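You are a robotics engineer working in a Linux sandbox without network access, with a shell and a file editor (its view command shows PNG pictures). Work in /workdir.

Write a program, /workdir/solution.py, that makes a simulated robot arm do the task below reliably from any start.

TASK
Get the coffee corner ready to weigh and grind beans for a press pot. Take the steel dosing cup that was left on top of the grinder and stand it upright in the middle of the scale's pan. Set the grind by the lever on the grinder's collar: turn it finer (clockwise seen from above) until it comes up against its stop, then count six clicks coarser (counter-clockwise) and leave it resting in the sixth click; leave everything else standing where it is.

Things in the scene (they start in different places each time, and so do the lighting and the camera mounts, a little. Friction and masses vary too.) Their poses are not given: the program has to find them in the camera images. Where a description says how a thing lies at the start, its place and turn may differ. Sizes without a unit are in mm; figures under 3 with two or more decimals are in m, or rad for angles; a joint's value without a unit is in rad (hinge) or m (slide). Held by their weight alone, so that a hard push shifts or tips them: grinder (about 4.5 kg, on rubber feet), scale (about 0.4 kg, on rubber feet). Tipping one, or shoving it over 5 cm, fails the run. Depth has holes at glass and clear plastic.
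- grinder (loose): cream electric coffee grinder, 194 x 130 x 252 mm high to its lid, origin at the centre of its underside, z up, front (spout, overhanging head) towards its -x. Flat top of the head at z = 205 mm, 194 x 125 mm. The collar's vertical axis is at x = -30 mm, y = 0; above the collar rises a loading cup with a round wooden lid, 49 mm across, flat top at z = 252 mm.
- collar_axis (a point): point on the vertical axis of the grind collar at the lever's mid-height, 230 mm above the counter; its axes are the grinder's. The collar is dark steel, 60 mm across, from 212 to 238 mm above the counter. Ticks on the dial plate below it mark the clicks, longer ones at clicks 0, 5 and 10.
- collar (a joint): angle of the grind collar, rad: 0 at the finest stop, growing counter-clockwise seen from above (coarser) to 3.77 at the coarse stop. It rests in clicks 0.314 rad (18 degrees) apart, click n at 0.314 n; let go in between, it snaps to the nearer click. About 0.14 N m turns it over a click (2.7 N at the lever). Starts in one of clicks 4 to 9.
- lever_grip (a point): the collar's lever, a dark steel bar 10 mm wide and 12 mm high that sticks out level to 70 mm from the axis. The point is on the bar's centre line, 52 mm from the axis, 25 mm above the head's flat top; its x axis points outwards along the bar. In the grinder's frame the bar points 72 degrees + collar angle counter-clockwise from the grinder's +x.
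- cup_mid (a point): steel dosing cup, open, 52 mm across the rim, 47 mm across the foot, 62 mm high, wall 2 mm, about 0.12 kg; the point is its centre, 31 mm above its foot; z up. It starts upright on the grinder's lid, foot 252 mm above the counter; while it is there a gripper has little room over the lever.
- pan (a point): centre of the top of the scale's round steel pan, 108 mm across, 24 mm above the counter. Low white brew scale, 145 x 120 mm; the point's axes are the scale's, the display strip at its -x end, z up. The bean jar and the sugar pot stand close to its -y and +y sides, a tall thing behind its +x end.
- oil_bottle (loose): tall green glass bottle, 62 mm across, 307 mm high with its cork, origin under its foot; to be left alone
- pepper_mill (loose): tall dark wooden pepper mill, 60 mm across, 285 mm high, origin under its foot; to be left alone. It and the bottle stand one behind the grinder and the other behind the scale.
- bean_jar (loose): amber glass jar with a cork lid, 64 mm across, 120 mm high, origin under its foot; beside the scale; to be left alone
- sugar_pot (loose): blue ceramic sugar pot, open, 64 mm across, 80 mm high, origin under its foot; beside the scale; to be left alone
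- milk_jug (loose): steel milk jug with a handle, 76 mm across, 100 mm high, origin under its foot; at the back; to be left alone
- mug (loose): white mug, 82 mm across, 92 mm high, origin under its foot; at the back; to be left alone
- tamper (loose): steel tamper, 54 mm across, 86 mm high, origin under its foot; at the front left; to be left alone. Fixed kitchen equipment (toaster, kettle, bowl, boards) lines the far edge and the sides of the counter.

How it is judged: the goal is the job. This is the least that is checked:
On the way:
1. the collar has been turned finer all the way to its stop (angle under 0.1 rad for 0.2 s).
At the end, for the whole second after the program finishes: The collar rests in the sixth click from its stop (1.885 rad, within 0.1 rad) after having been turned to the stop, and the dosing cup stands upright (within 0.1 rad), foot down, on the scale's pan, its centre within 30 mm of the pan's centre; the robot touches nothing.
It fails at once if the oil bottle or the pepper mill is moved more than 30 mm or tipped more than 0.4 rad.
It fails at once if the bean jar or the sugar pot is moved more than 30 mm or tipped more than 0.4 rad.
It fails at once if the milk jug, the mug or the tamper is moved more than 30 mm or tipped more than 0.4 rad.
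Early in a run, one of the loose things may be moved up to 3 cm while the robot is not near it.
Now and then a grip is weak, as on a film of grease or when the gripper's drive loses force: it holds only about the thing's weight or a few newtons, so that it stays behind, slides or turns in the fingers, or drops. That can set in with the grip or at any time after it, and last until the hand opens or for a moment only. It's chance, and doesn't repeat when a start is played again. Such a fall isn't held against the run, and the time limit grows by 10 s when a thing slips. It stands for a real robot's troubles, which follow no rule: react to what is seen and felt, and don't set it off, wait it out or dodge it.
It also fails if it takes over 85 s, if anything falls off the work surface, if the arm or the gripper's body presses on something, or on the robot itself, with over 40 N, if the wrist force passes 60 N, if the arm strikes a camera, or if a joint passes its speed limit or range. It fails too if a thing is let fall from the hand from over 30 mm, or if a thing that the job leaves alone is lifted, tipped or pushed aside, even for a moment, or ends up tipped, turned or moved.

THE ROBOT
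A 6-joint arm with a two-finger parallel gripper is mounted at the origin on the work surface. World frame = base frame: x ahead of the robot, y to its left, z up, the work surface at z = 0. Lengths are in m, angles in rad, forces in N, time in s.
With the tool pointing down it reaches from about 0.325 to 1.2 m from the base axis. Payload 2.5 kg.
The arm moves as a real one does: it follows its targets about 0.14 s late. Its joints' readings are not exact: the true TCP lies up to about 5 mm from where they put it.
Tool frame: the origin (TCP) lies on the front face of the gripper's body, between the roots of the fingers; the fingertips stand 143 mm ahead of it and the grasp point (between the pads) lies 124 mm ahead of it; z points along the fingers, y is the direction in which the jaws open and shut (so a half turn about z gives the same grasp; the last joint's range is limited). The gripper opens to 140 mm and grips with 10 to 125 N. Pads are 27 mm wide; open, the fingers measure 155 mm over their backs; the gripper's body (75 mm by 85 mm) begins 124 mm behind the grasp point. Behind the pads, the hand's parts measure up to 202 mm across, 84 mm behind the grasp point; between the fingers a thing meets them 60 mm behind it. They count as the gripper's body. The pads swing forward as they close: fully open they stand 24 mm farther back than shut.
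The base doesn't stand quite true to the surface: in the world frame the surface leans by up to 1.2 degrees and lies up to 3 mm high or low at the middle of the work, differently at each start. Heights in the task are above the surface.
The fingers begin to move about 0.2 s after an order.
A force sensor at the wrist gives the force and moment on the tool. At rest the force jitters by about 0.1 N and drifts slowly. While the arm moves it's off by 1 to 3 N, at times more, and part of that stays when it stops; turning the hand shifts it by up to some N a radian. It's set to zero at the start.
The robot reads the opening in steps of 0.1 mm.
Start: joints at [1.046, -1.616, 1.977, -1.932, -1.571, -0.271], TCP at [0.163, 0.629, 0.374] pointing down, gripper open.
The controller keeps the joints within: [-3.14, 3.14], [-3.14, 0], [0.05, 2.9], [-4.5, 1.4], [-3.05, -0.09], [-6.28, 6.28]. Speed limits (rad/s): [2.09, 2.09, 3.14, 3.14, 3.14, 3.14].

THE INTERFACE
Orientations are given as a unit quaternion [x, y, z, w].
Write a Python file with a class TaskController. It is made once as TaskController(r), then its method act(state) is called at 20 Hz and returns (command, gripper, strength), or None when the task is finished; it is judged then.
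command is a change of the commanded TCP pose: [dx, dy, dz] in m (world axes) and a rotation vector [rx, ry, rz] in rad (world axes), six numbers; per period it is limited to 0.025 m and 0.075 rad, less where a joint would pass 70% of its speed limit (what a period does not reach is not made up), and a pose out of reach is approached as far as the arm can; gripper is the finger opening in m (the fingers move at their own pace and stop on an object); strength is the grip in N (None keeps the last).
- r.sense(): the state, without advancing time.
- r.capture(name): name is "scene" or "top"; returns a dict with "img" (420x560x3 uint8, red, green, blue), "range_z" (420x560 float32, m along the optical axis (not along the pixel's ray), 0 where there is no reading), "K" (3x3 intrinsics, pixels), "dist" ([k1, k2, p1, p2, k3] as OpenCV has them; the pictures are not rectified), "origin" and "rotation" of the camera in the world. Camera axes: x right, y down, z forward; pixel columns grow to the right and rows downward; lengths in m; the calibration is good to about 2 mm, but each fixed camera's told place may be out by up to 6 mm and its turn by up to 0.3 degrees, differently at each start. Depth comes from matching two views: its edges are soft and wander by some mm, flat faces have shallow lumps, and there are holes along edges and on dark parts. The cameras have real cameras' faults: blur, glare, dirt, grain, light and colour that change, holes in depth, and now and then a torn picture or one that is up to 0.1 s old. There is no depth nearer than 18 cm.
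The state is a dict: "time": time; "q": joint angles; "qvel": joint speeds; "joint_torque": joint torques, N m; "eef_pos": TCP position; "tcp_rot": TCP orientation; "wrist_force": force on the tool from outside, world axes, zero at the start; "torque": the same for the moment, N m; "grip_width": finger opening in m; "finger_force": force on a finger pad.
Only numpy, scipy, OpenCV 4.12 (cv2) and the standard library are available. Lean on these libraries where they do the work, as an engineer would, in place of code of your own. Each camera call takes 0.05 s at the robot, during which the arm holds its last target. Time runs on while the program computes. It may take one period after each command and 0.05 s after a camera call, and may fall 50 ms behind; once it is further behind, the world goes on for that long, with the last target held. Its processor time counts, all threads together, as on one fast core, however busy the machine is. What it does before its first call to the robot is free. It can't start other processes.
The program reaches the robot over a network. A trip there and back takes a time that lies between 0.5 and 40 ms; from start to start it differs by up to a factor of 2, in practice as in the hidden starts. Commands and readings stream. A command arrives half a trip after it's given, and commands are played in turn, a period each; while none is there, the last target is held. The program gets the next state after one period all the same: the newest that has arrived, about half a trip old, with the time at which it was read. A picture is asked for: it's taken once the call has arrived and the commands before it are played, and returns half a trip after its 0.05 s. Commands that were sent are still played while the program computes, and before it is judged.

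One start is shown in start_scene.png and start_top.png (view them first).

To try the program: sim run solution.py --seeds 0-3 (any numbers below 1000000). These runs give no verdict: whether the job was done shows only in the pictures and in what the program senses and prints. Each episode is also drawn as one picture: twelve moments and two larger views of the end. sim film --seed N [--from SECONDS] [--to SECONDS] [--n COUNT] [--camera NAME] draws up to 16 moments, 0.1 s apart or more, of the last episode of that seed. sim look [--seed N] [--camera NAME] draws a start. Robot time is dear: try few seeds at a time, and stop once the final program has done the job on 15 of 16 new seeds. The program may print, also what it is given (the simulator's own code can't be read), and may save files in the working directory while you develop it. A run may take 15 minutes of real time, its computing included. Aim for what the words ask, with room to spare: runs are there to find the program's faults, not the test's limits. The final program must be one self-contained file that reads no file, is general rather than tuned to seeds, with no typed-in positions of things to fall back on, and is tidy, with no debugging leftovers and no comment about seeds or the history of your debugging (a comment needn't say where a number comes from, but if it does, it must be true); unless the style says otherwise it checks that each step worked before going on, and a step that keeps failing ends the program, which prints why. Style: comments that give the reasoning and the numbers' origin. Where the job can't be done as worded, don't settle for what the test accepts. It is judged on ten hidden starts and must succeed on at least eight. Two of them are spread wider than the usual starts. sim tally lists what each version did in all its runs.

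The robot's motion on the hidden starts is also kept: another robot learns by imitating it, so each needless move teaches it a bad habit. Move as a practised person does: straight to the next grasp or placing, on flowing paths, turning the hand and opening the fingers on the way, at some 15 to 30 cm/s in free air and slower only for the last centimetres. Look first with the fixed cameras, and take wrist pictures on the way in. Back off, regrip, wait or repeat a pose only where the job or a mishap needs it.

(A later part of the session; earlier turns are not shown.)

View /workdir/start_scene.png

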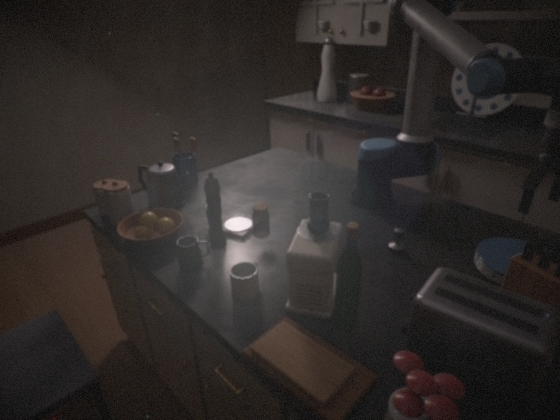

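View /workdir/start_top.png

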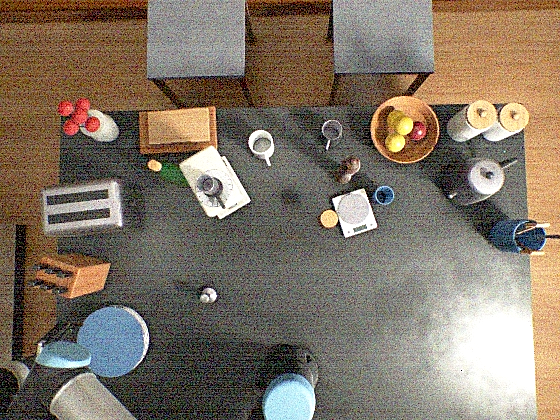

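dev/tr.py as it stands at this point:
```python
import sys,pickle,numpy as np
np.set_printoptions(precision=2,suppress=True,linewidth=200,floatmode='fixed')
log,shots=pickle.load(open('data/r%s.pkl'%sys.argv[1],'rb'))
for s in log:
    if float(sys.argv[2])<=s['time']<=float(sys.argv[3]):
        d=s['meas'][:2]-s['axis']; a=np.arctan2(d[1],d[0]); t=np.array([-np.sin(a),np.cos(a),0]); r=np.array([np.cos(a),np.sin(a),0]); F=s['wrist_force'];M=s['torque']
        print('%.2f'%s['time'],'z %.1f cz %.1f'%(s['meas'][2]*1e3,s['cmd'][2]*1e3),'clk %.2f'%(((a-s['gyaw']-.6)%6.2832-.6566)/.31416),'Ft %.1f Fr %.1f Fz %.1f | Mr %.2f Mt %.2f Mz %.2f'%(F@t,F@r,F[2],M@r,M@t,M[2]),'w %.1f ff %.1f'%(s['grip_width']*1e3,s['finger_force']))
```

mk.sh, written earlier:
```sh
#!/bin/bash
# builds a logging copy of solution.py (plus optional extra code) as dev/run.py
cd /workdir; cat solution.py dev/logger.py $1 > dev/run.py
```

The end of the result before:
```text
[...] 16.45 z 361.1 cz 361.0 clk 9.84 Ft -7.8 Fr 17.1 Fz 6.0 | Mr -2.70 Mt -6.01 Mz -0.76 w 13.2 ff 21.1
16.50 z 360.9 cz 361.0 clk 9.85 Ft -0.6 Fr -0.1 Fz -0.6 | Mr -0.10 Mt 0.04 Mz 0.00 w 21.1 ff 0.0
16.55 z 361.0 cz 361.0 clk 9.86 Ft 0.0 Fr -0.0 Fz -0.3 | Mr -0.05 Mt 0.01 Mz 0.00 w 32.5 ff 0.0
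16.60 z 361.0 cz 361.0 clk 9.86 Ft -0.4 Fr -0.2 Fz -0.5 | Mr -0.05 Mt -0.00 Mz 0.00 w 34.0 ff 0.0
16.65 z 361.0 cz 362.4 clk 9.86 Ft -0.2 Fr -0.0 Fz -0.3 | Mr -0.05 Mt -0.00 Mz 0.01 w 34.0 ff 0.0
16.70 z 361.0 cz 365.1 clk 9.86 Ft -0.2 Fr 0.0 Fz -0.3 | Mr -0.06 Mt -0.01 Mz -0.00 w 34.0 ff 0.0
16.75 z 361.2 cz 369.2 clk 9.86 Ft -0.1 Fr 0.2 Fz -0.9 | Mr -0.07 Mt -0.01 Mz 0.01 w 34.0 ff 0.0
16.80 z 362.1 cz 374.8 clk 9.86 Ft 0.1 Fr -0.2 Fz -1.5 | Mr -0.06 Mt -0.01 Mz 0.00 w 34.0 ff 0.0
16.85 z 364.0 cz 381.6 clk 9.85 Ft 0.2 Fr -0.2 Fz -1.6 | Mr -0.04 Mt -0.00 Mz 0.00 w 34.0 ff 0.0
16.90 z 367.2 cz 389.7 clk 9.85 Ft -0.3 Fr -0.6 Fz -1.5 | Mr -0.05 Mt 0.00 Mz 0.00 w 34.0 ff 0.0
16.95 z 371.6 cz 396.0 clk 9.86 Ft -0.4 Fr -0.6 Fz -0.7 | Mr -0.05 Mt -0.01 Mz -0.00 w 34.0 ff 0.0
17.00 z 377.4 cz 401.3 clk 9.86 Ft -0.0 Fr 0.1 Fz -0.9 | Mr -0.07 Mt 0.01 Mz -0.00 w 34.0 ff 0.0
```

```bash
cd /workdir; sim film --seed 3 --from 12.6 --to 16.6 --n 12 --camera scene; sim film --seed 3 --from 12.6 --to 16.6 --n 12 --camera top; ls -t pics | head -3
```

```text
picture: /workdir/pics/part_0_3.png
picture: /workdir/pics/part_1_3.png
part_1_3.png
part_0_3.png
film_14_3.png
```

View /workdir/pics/part_0_3.png

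View /workdir/pics/part_1_3.png

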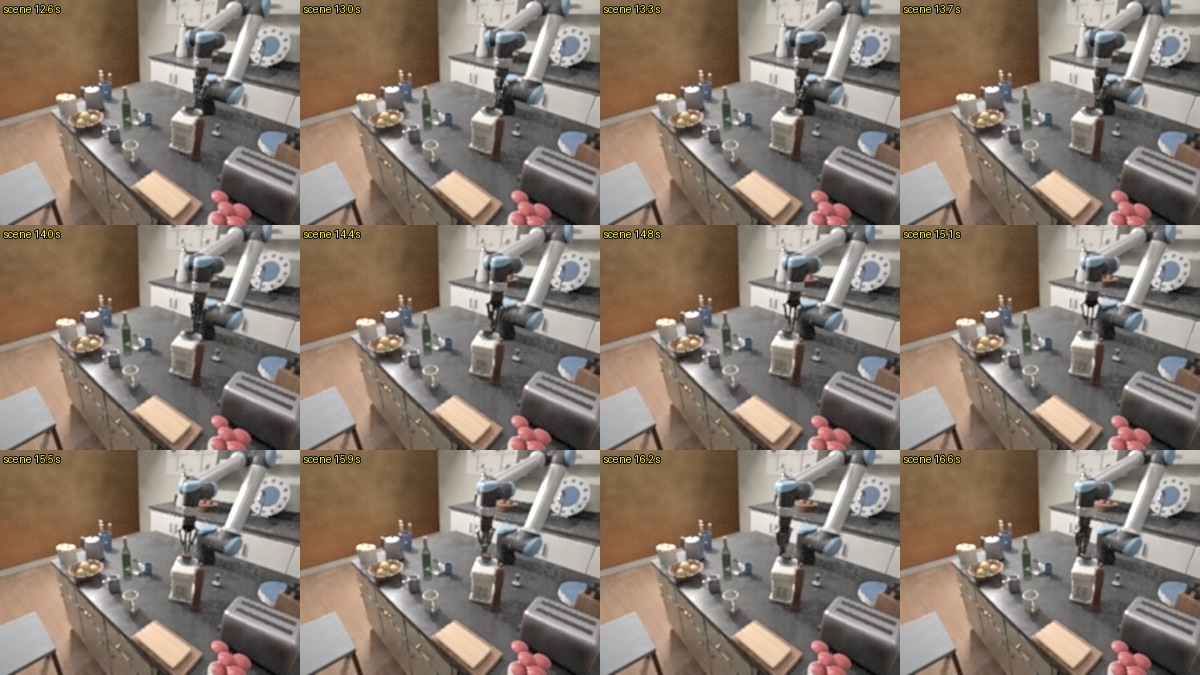

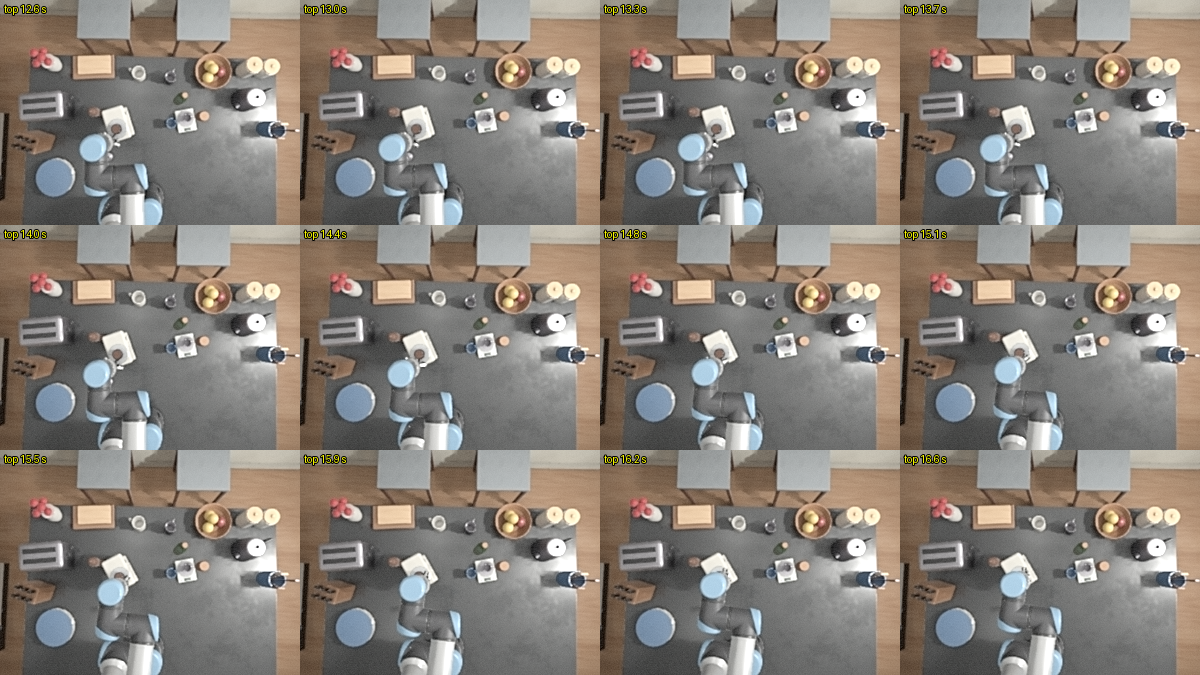

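```bash
cd /workdir; cat > dev/probe1.py <<'E'
def _sg(self):
    angle = self.grinder.direction(round(self.clicks))
    self.flip = np.pi * round((yaw_of(self.rot) - angle) / np.pi)
    path = self.route(*self.lever_pose(angle), 0.055 * UP, -0.035 * UP)
    z0 = self.position[2]
    def watch():
        if self.position[2] > z0 + 0.08: self.width = LEVER_OPEN
    yield from self.follow(path, slow=(0.025, 0.05), interrupt=watch)
    yield from self.fingers(0.016)
    print('probe',self.state['time'])
    a0=angle
    while angle>a0-0.8 and norm(self.force()[:2])<9:
        angle-=0.15*DT
        yield self.step(*self.lever_pose(angle))
    yield from self.hold(1.0)
    yield from self.fingers(LEVER_OPEN)
    print('probe end',self.state['time'])
_Base.set_grind=_sg
E
dev/mk.sh dev/probe1.py; sim run dev/run.py --seeds 4 | tee dev/out.txt; python3 dev/tr.py $(awk '/LOG/{print $2}' dev/out.txt) $(awk '/probe [0-9]/{print $2}' dev/out.txt) $(awk '/probe end/{print $3}' dev/out.txt)
```

```text
seed 4: ran (20.12 s, 0.29 s of it while the program computed)
  peaks (forces smoothed over 0.04 s; joint_speed as a share of its limit): {'wrist_N': 23.38, 'joint_speed': 0.51}
  printed:
    survey [ 0.597 -0.272] -0.07853981633974483 8.049999999999999 [0.0007 0.0017] [0.6258 0.1641] 0.17453292519943295
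    yaw gaps [ 0.008  0.003  0.001 -0.001  0.001  0.004  0.01   0.016  0.012  0.004 -0.003 -0.009 -0.015 -0.014 -0.011 -0.007  0.001  0.007  0.015  0.021  0.021  0.021  0.019  0.013]
    plan 1.016 0.032 (0.04, 0.05, 0, 0, array([0.032, 0.032, 0.032, 0.032, 0.032, 0.032, 0.032, 0.032, 0.032, 0.032]))
    cap 0.07961272796288066 [-0.0065  0.006 ] [-0.0683  0.0747 -0.0069]
    calib [-6.5  6.  -6. ] [-0.    -0.    -0.003] -0.7085231093086536
    shift [-0.002  0.     0.   ] 177 7
    shift [ 0.    -0.002  0.   ] 318 17
    plan 0.603 0.013 (0.04, 0.05, 0.13, 0.14, array([0.013, 0.032, 0.032, 0.032, 0.032, 0.032, 0.032, 0.032, 0.028, 0.024]))
    grip 6.3583 0.050800000000000005
    touch True 9.7583 [ 0.0001  0.     -0.0043]
    regr 0.7125742614232476 [0. 0.] 0.0 8.099999999999998
    plan 0.652 -0.012 (0.12, 0.05, -0.13, 0, array([0.021, 0.025, 0.032, 0.032, 0.032, 0.032, 0.032, 0.032, 0.031, 0.008]))
    probe 13.975
    probe end 16.875
    plan 0.265 -0.004 (0.04, 0.05, -0.13, 0, array([-0.004,  0.009,  0.028,  0.032,  0.032,  0.032,  0.032,  0.032,  0.032,  0.032]))
    end 8.049999999999999 [0.0017 0.0027]
    LOG 6376
seed 4 drawn, picture: /workdir/pics/film_15_4.png
1 run
13.97 z 361.0 cz 361.0 clk 7.99 Ft -2.5 Fr 0.1 Fz 2.1 | Mr -0.90 Mt -0.26 Mz 0.02 w 16.1 ff 1.3
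14.03 z 361.0 cz 361.0 clk 7.99 Ft -2.3 Fr 0.2 Fz 2.1 | Mr -0.89 Mt -0.26 Mz 0.01 w 16.1 ff 1.2
14.07 z 361.0 cz 361.0 clk 7.99 Ft -1.9 Fr -0.3 Fz 1.8 | Mr -0.75 Mt -0.25 Mz 0.02 w 16.0 ff 1.1
14.12 z 361.0 cz 361.0 clk 7.98 Ft -1.7 Fr -0.2 Fz 1.3 | Mr -0.54 Mt -0.21 Mz 0.01 w 16.0 ff 0.8
14.18 z 361.0 cz 361.0 clk 7.97 Ft -0.5 Fr -0.5 Fz 0.9 | Mr -0.29 Mt -0.13 Mz 0.00 w 16.0 ff 0.4
14.22 z 361.0 cz 361.0 clk 7.95 Ft 0.2 Fr -0.6 Fz -0.0 | Mr -0.03 Mt 0.02 Mz -0.01 w 16.0 ff 0.0
14.28 z 361.0 cz 361.0 clk 7.93 Ft 0.1 Fr -0.4 Fz -0.1 | Mr -0.01 Mt 0.05 Mz -0.01 w 16.0 ff 0.0
14.32 z 361.0 cz 361.0 clk 7.90 Ft 0.2 Fr -0.3 Fz -0.2 | Mr -0.00 Mt 0.05 Mz -0.00 w 16.0 ff 0.0
14.38 z 361.0 cz 361.0 clk 7.88 Ft 0.1 Fr -0.5 Fz 0.2 | Mr -0.00 Mt 0.04 Mz -0.01 w 16.0 ff 0.0
14.43 z 361.0 cz 361.0 clk 7.86 Ft 0.6 Fr -0.6 Fz 0.4 | Mr -0.00 Mt 0.05 Mz -0.01 w 16.0 ff 0.0
14.47 z 361.0 cz 361.0 clk 7.83 Ft 0.7 Fr -0.3 Fz 0.8 | Mr -0.00 Mt 0.05 Mz -0.00 w 16.0 ff 0.0
14.53 z 361.0 cz 361.0 clk 7.81 Ft 0.4 Fr -0.6 Fz 0.5 | Mr -0.00 Mt 0.04 Mz -0.00 w 16.0 ff 0.0
14.57 z 361.0 cz 361.0 clk 7.78 Ft 0.2 Fr -0.6 Fz 0.4 | Mr -0.01 Mt 0.05 Mz -0.01 w 16.0 ff 0.0
14.62 z 361.0 cz 361.0 clk 7.76 Ft -0.0 Fr -0.6 Fz 0.5 | Mr -0.01 Mt 0.05 Mz -0.01 w 16.0 ff 0.0
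14.68 z 361.0 cz 361.0 clk 7.74 Ft -0.3 Fr -0.6 Fz -0.0 | Mr -0.00 Mt 0.04 Mz -0.00 w 16.0 ff 0.0
14.72 z 361.0 cz 361.0 clk 7.71 Ft 0.0 Fr -0.5 Fz -0.3 | Mr -0.00 Mt 0.05 Mz -0.00 w 16.0 ff 0.0
14.78 z 361.0 cz 361.0 clk 7.69 Ft 1.0 Fr -0.5 Fz 0.0 | Mr 0.10 Mt 0.07 Mz -0.00 w 16.0 ff 0.2
14.82 z 361.0 cz 361.0 clk 7.67 Ft 1.8 Fr -0.8 Fz -0.5 | Mr 0.40 Mt 0.13 Mz 0.02 w 16.0 ff 0.6
14.88 z 361.0 cz 361.0 clk 7.65 Ft 2.2 Fr -1.2 Fz -1.3 | Mr 0.64 Mt 0.17 Mz 0.03 w 16.0 ff 0.9
14.93 z 361.1 cz 361.0 clk 7.62 Ft 2.8 Fr -1.2 Fz -1.5 | Mr 0.89 Mt 0.21 Mz 0.04 w 16.0 ff 1.3
14.97 z 361.1 cz 361.0 clk 7.60 Ft 3.5 Fr -1.2 Fz -1.8 | Mr 1.12 Mt 0.25 Mz 0.04 w 16.0 ff 1.6
15.03 z 361.1 cz 361.0 clk 7.58 Ft 4.5 Fr -1.2 Fz -2.2 | Mr 1.34 Mt 0.28 Mz 0.05 w 16.0 ff 1.9
15.07 z 361.1 cz 361.0 clk 7.56 Ft 4.7 Fr -0.9 Fz -2.7 | Mr 1.56 Mt 0.33 Mz 0.06 w 16.0 ff 2.3
15.12 z 361.1 cz 361.0 clk 7.53 Ft 5.2 Fr -1.6 Fz -2.9 | Mr 1.77 Mt 0.35 Mz 0.07 w 16.0 ff 2.6
15.18 z 361.1 cz 361.0 clk 7.51 Ft 5.8 Fr -1.5 Fz -3.5 | Mr 1.97 Mt 0.37 Mz 0.08 w 16.0 ff 2.8
15.22 z 361.1 cz 361.0 clk 7.49 Ft 6.5 Fr -1.4 Fz -3.4 | Mr 2.17 Mt 0.39 Mz 0.10 w 16.0 ff 3.1
15.28 z 361.1 cz 361.0 clk 7.47 Ft 7.5 Fr -1.3 Fz -3.3 | Mr 2.35 Mt 0.39 Mz 0.10 w 16.0 ff 3.4
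15.32 z 361.1 cz 361.0 clk 7.45 Ft 7.7 Fr -1.7 Fz -4.2 | Mr 2.54 Mt 0.42 Mz 0.11 w 16.0 ff 3.7
15.38 z 361.1 cz 361.0 clk 7.42 Ft 8.3 Fr -1.5 Fz -4.0 | Mr 2.73 Mt 0.42 Mz 0.12 w 16.0 ff 3.9
15.43 z 361.2 cz 361.0 clk 7.40 Ft 8.4 Fr -1.5 Fz -4.2 | Mr 2.92 Mt 0.44 Mz 0.13 w 16.0 ff 4.2
15.47 z 361.2 cz 361.0 clk 7.38 Ft 8.9 Fr -1.5 Fz -4.8 | Mr 3.11 Mt 0.46 Mz 0.13 w 16.0 ff 4.5
15.53 z 361.2 cz 361.0 clk 7.36 Ft 10.0 Fr -1.4 Fz -5.0 | Mr 3.30 Mt 0.47 Mz 0.14 w 16.0 ff 4.7
15.57 z 361.2 cz 361.0 clk 7.34 Ft 10.0 Fr -1.5 Fz -5.2 | Mr 3.40 Mt 0.45 Mz 0.14 w 16.0 ff 4.9
15.62 z 361.2 cz 361.0 clk 7.33 Ft 9.8 Fr -1.1 Fz -5.2 | Mr 3.39 Mt 0.43 Mz 0.14 w 16.0 ff 4.9
15.68 z 361.2 cz 361.0 clk 7.32 Ft 9.9 Fr -1.3 Fz -4.8 | Mr 3.35 Mt 0.40 Mz 0.14 w 16.0 ff 4.8
15.72 z 361.2 cz 361.0 clk 7.31 Ft 9.9 Fr -1.2 Fz -4.7 | Mr 3.30 Mt 0.36 Mz 0.14 w 16.0 ff 4.8
15.78 z 361.2 cz 361.0 clk 7.31 Ft 9.6 Fr -1.3 Fz -4.7 | Mr 3.25 Mt 0.35 Mz 0.13 w 16.0 ff 4.7
15.82 z 361.2 cz 361.0 clk 7.31 Ft 9.5 Fr -1.1 Fz -4.7 | Mr 3.23 Mt 0.32 Mz 0.14 w 16.0 ff 4.7
15.88 z 361.2 cz 361.0 clk 7.31 Ft 9.4 Fr -1.1 Fz -4.6 | Mr 3.21 Mt 0.32 Mz 0.13 w 16.0 ff 4.6
15.93 z 361.2 cz 361.0 clk 7.31 Ft 9.5 Fr -1.1 Fz -4.6 | Mr 3.19 Mt 0.31 Mz 0.13 w 16.0 ff 4.6
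15.97 z 361.2 cz 361.0 clk 7.31 Ft 9.3 Fr -1.1 Fz -4.5 | Mr 3.19 Mt 0.31 Mz 0.13 w 16.0 ff 4.6
16.02 z 361.2 cz 361.0 clk 7.31 Ft 9.4 Fr -0.9 Fz -4.6 | Mr 3.18 Mt 0.31 Mz 0.14 w 16.0 ff 4.6
16.07 z 361.2 cz 361.0 clk 7.31 Ft 9.4 Fr -1.1 Fz -4.6 | Mr 3.17 Mt 0.31 Mz 0.13 w 16.0 ff 4.6
16.12 z 361.2 cz 361.0 clk 7.31 Ft 9.2 Fr -1.0 Fz -4.7 | Mr 3.17 Mt 0.31 Mz 0.13 w 16.0 ff 4.6
16.18 z 361.2 cz 361.0 clk 7.31 Ft 9.3 Fr -1.0 Fz -4.3 | Mr 3.16 Mt 0.30 Mz 0.14 w 16.0 ff 4.6
16.23 z 361.2 cz 361.0 clk 7.31 Ft 9.1 Fr -1.0 Fz -4.4 | Mr 3.15 Mt 0.30 Mz 0.13 w 16.0 ff 4.5
16.27 z 361.2 cz 361.0 clk 7.31 Ft 9.1 Fr -1.1 Fz -4.7 | Mr 3.14 Mt 0.28 Mz 0.13 w 16.0 ff 4.5
16.32 z 361.2 cz 361.0 clk 7.31 Ft 9.2 Fr -1.0 Fz -4.6 | Mr 3.13 Mt 0.29 Mz 0.13 w 16.0 ff 4.5
16.38 z 361.2 cz 361.0 clk 7.31 Ft 9.1 Fr -1.0 Fz -4.4 | Mr 3.12 Mt 0.29 Mz 0.13 w 16.0 ff 4.5
16.43 z 361.2 cz 361.0 clk 7.31 Ft 9.2 Fr -0.8 Fz -4.4 | Mr 3.11 Mt 0.28 Mz 0.12 w 16.0 ff 4.5
16.48 z 361.2 cz 361.0 clk 7.31 Ft 9.2 Fr -0.8 Fz -4.3 | Mr 3.10 Mt 0.27 Mz 0.13 w 16.0 ff 4.5
16.52 z 361.2 cz 361.0 clk 7.31 Ft 9.1 Fr -0.8 Fz -4.2 | Mr 3.08 Mt 0.26 Mz 0.13 w 16.0 ff 4.4
16.57 z 361.2 cz 361.0 clk 7.31 Ft 9.2 Fr -0.9 Fz -4.3 | Mr 3.06 Mt 0.25 Mz 0.14 w 16.0 ff 4.4
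16.62 z 361.2 cz 361.0 clk 7.31 Ft 9.1 Fr -1.0 Fz -4.3 | Mr 3.05 Mt 0.25 Mz 0.13 w 16.0 ff 4.4
16.68 z 361.2 cz 361.0 clk 7.31 Ft 9.1 Fr -0.8 Fz -4.1 | Mr 3.02 Mt 0.24 Mz 0.12 w 16.0 ff 4.4
16.73 z 361.1 cz 361.0 clk 7.30 Ft 0.0 Fr -0.4 Fz -0.6 | Mr -0.05 Mt 0.05 Mz -0.01 w 22.0 ff 0.1
16.77 z 361.0 cz 361.0 clk 7.29 Ft -0.1 Fr -0.5 Fz 0.0 | Mr -0.03 Mt 0.04 Mz -0.01 w 32.8 ff 0.0
16.82 z 361.0 cz 361.0 clk 7.29 Ft 0.1 Fr -0.4 Fz 0.1 | Mr -0.02 Mt 0.04 Mz -0.00 w 34.0 ff 0.0
16.88 z 361.0 cz 362.4 clk 7.28 Ft 0.3 Fr -0.5 Fz 0.0 | Mr -0.00 Mt 0.04 Mz 0.00 w 34.0 ff 0.0
```

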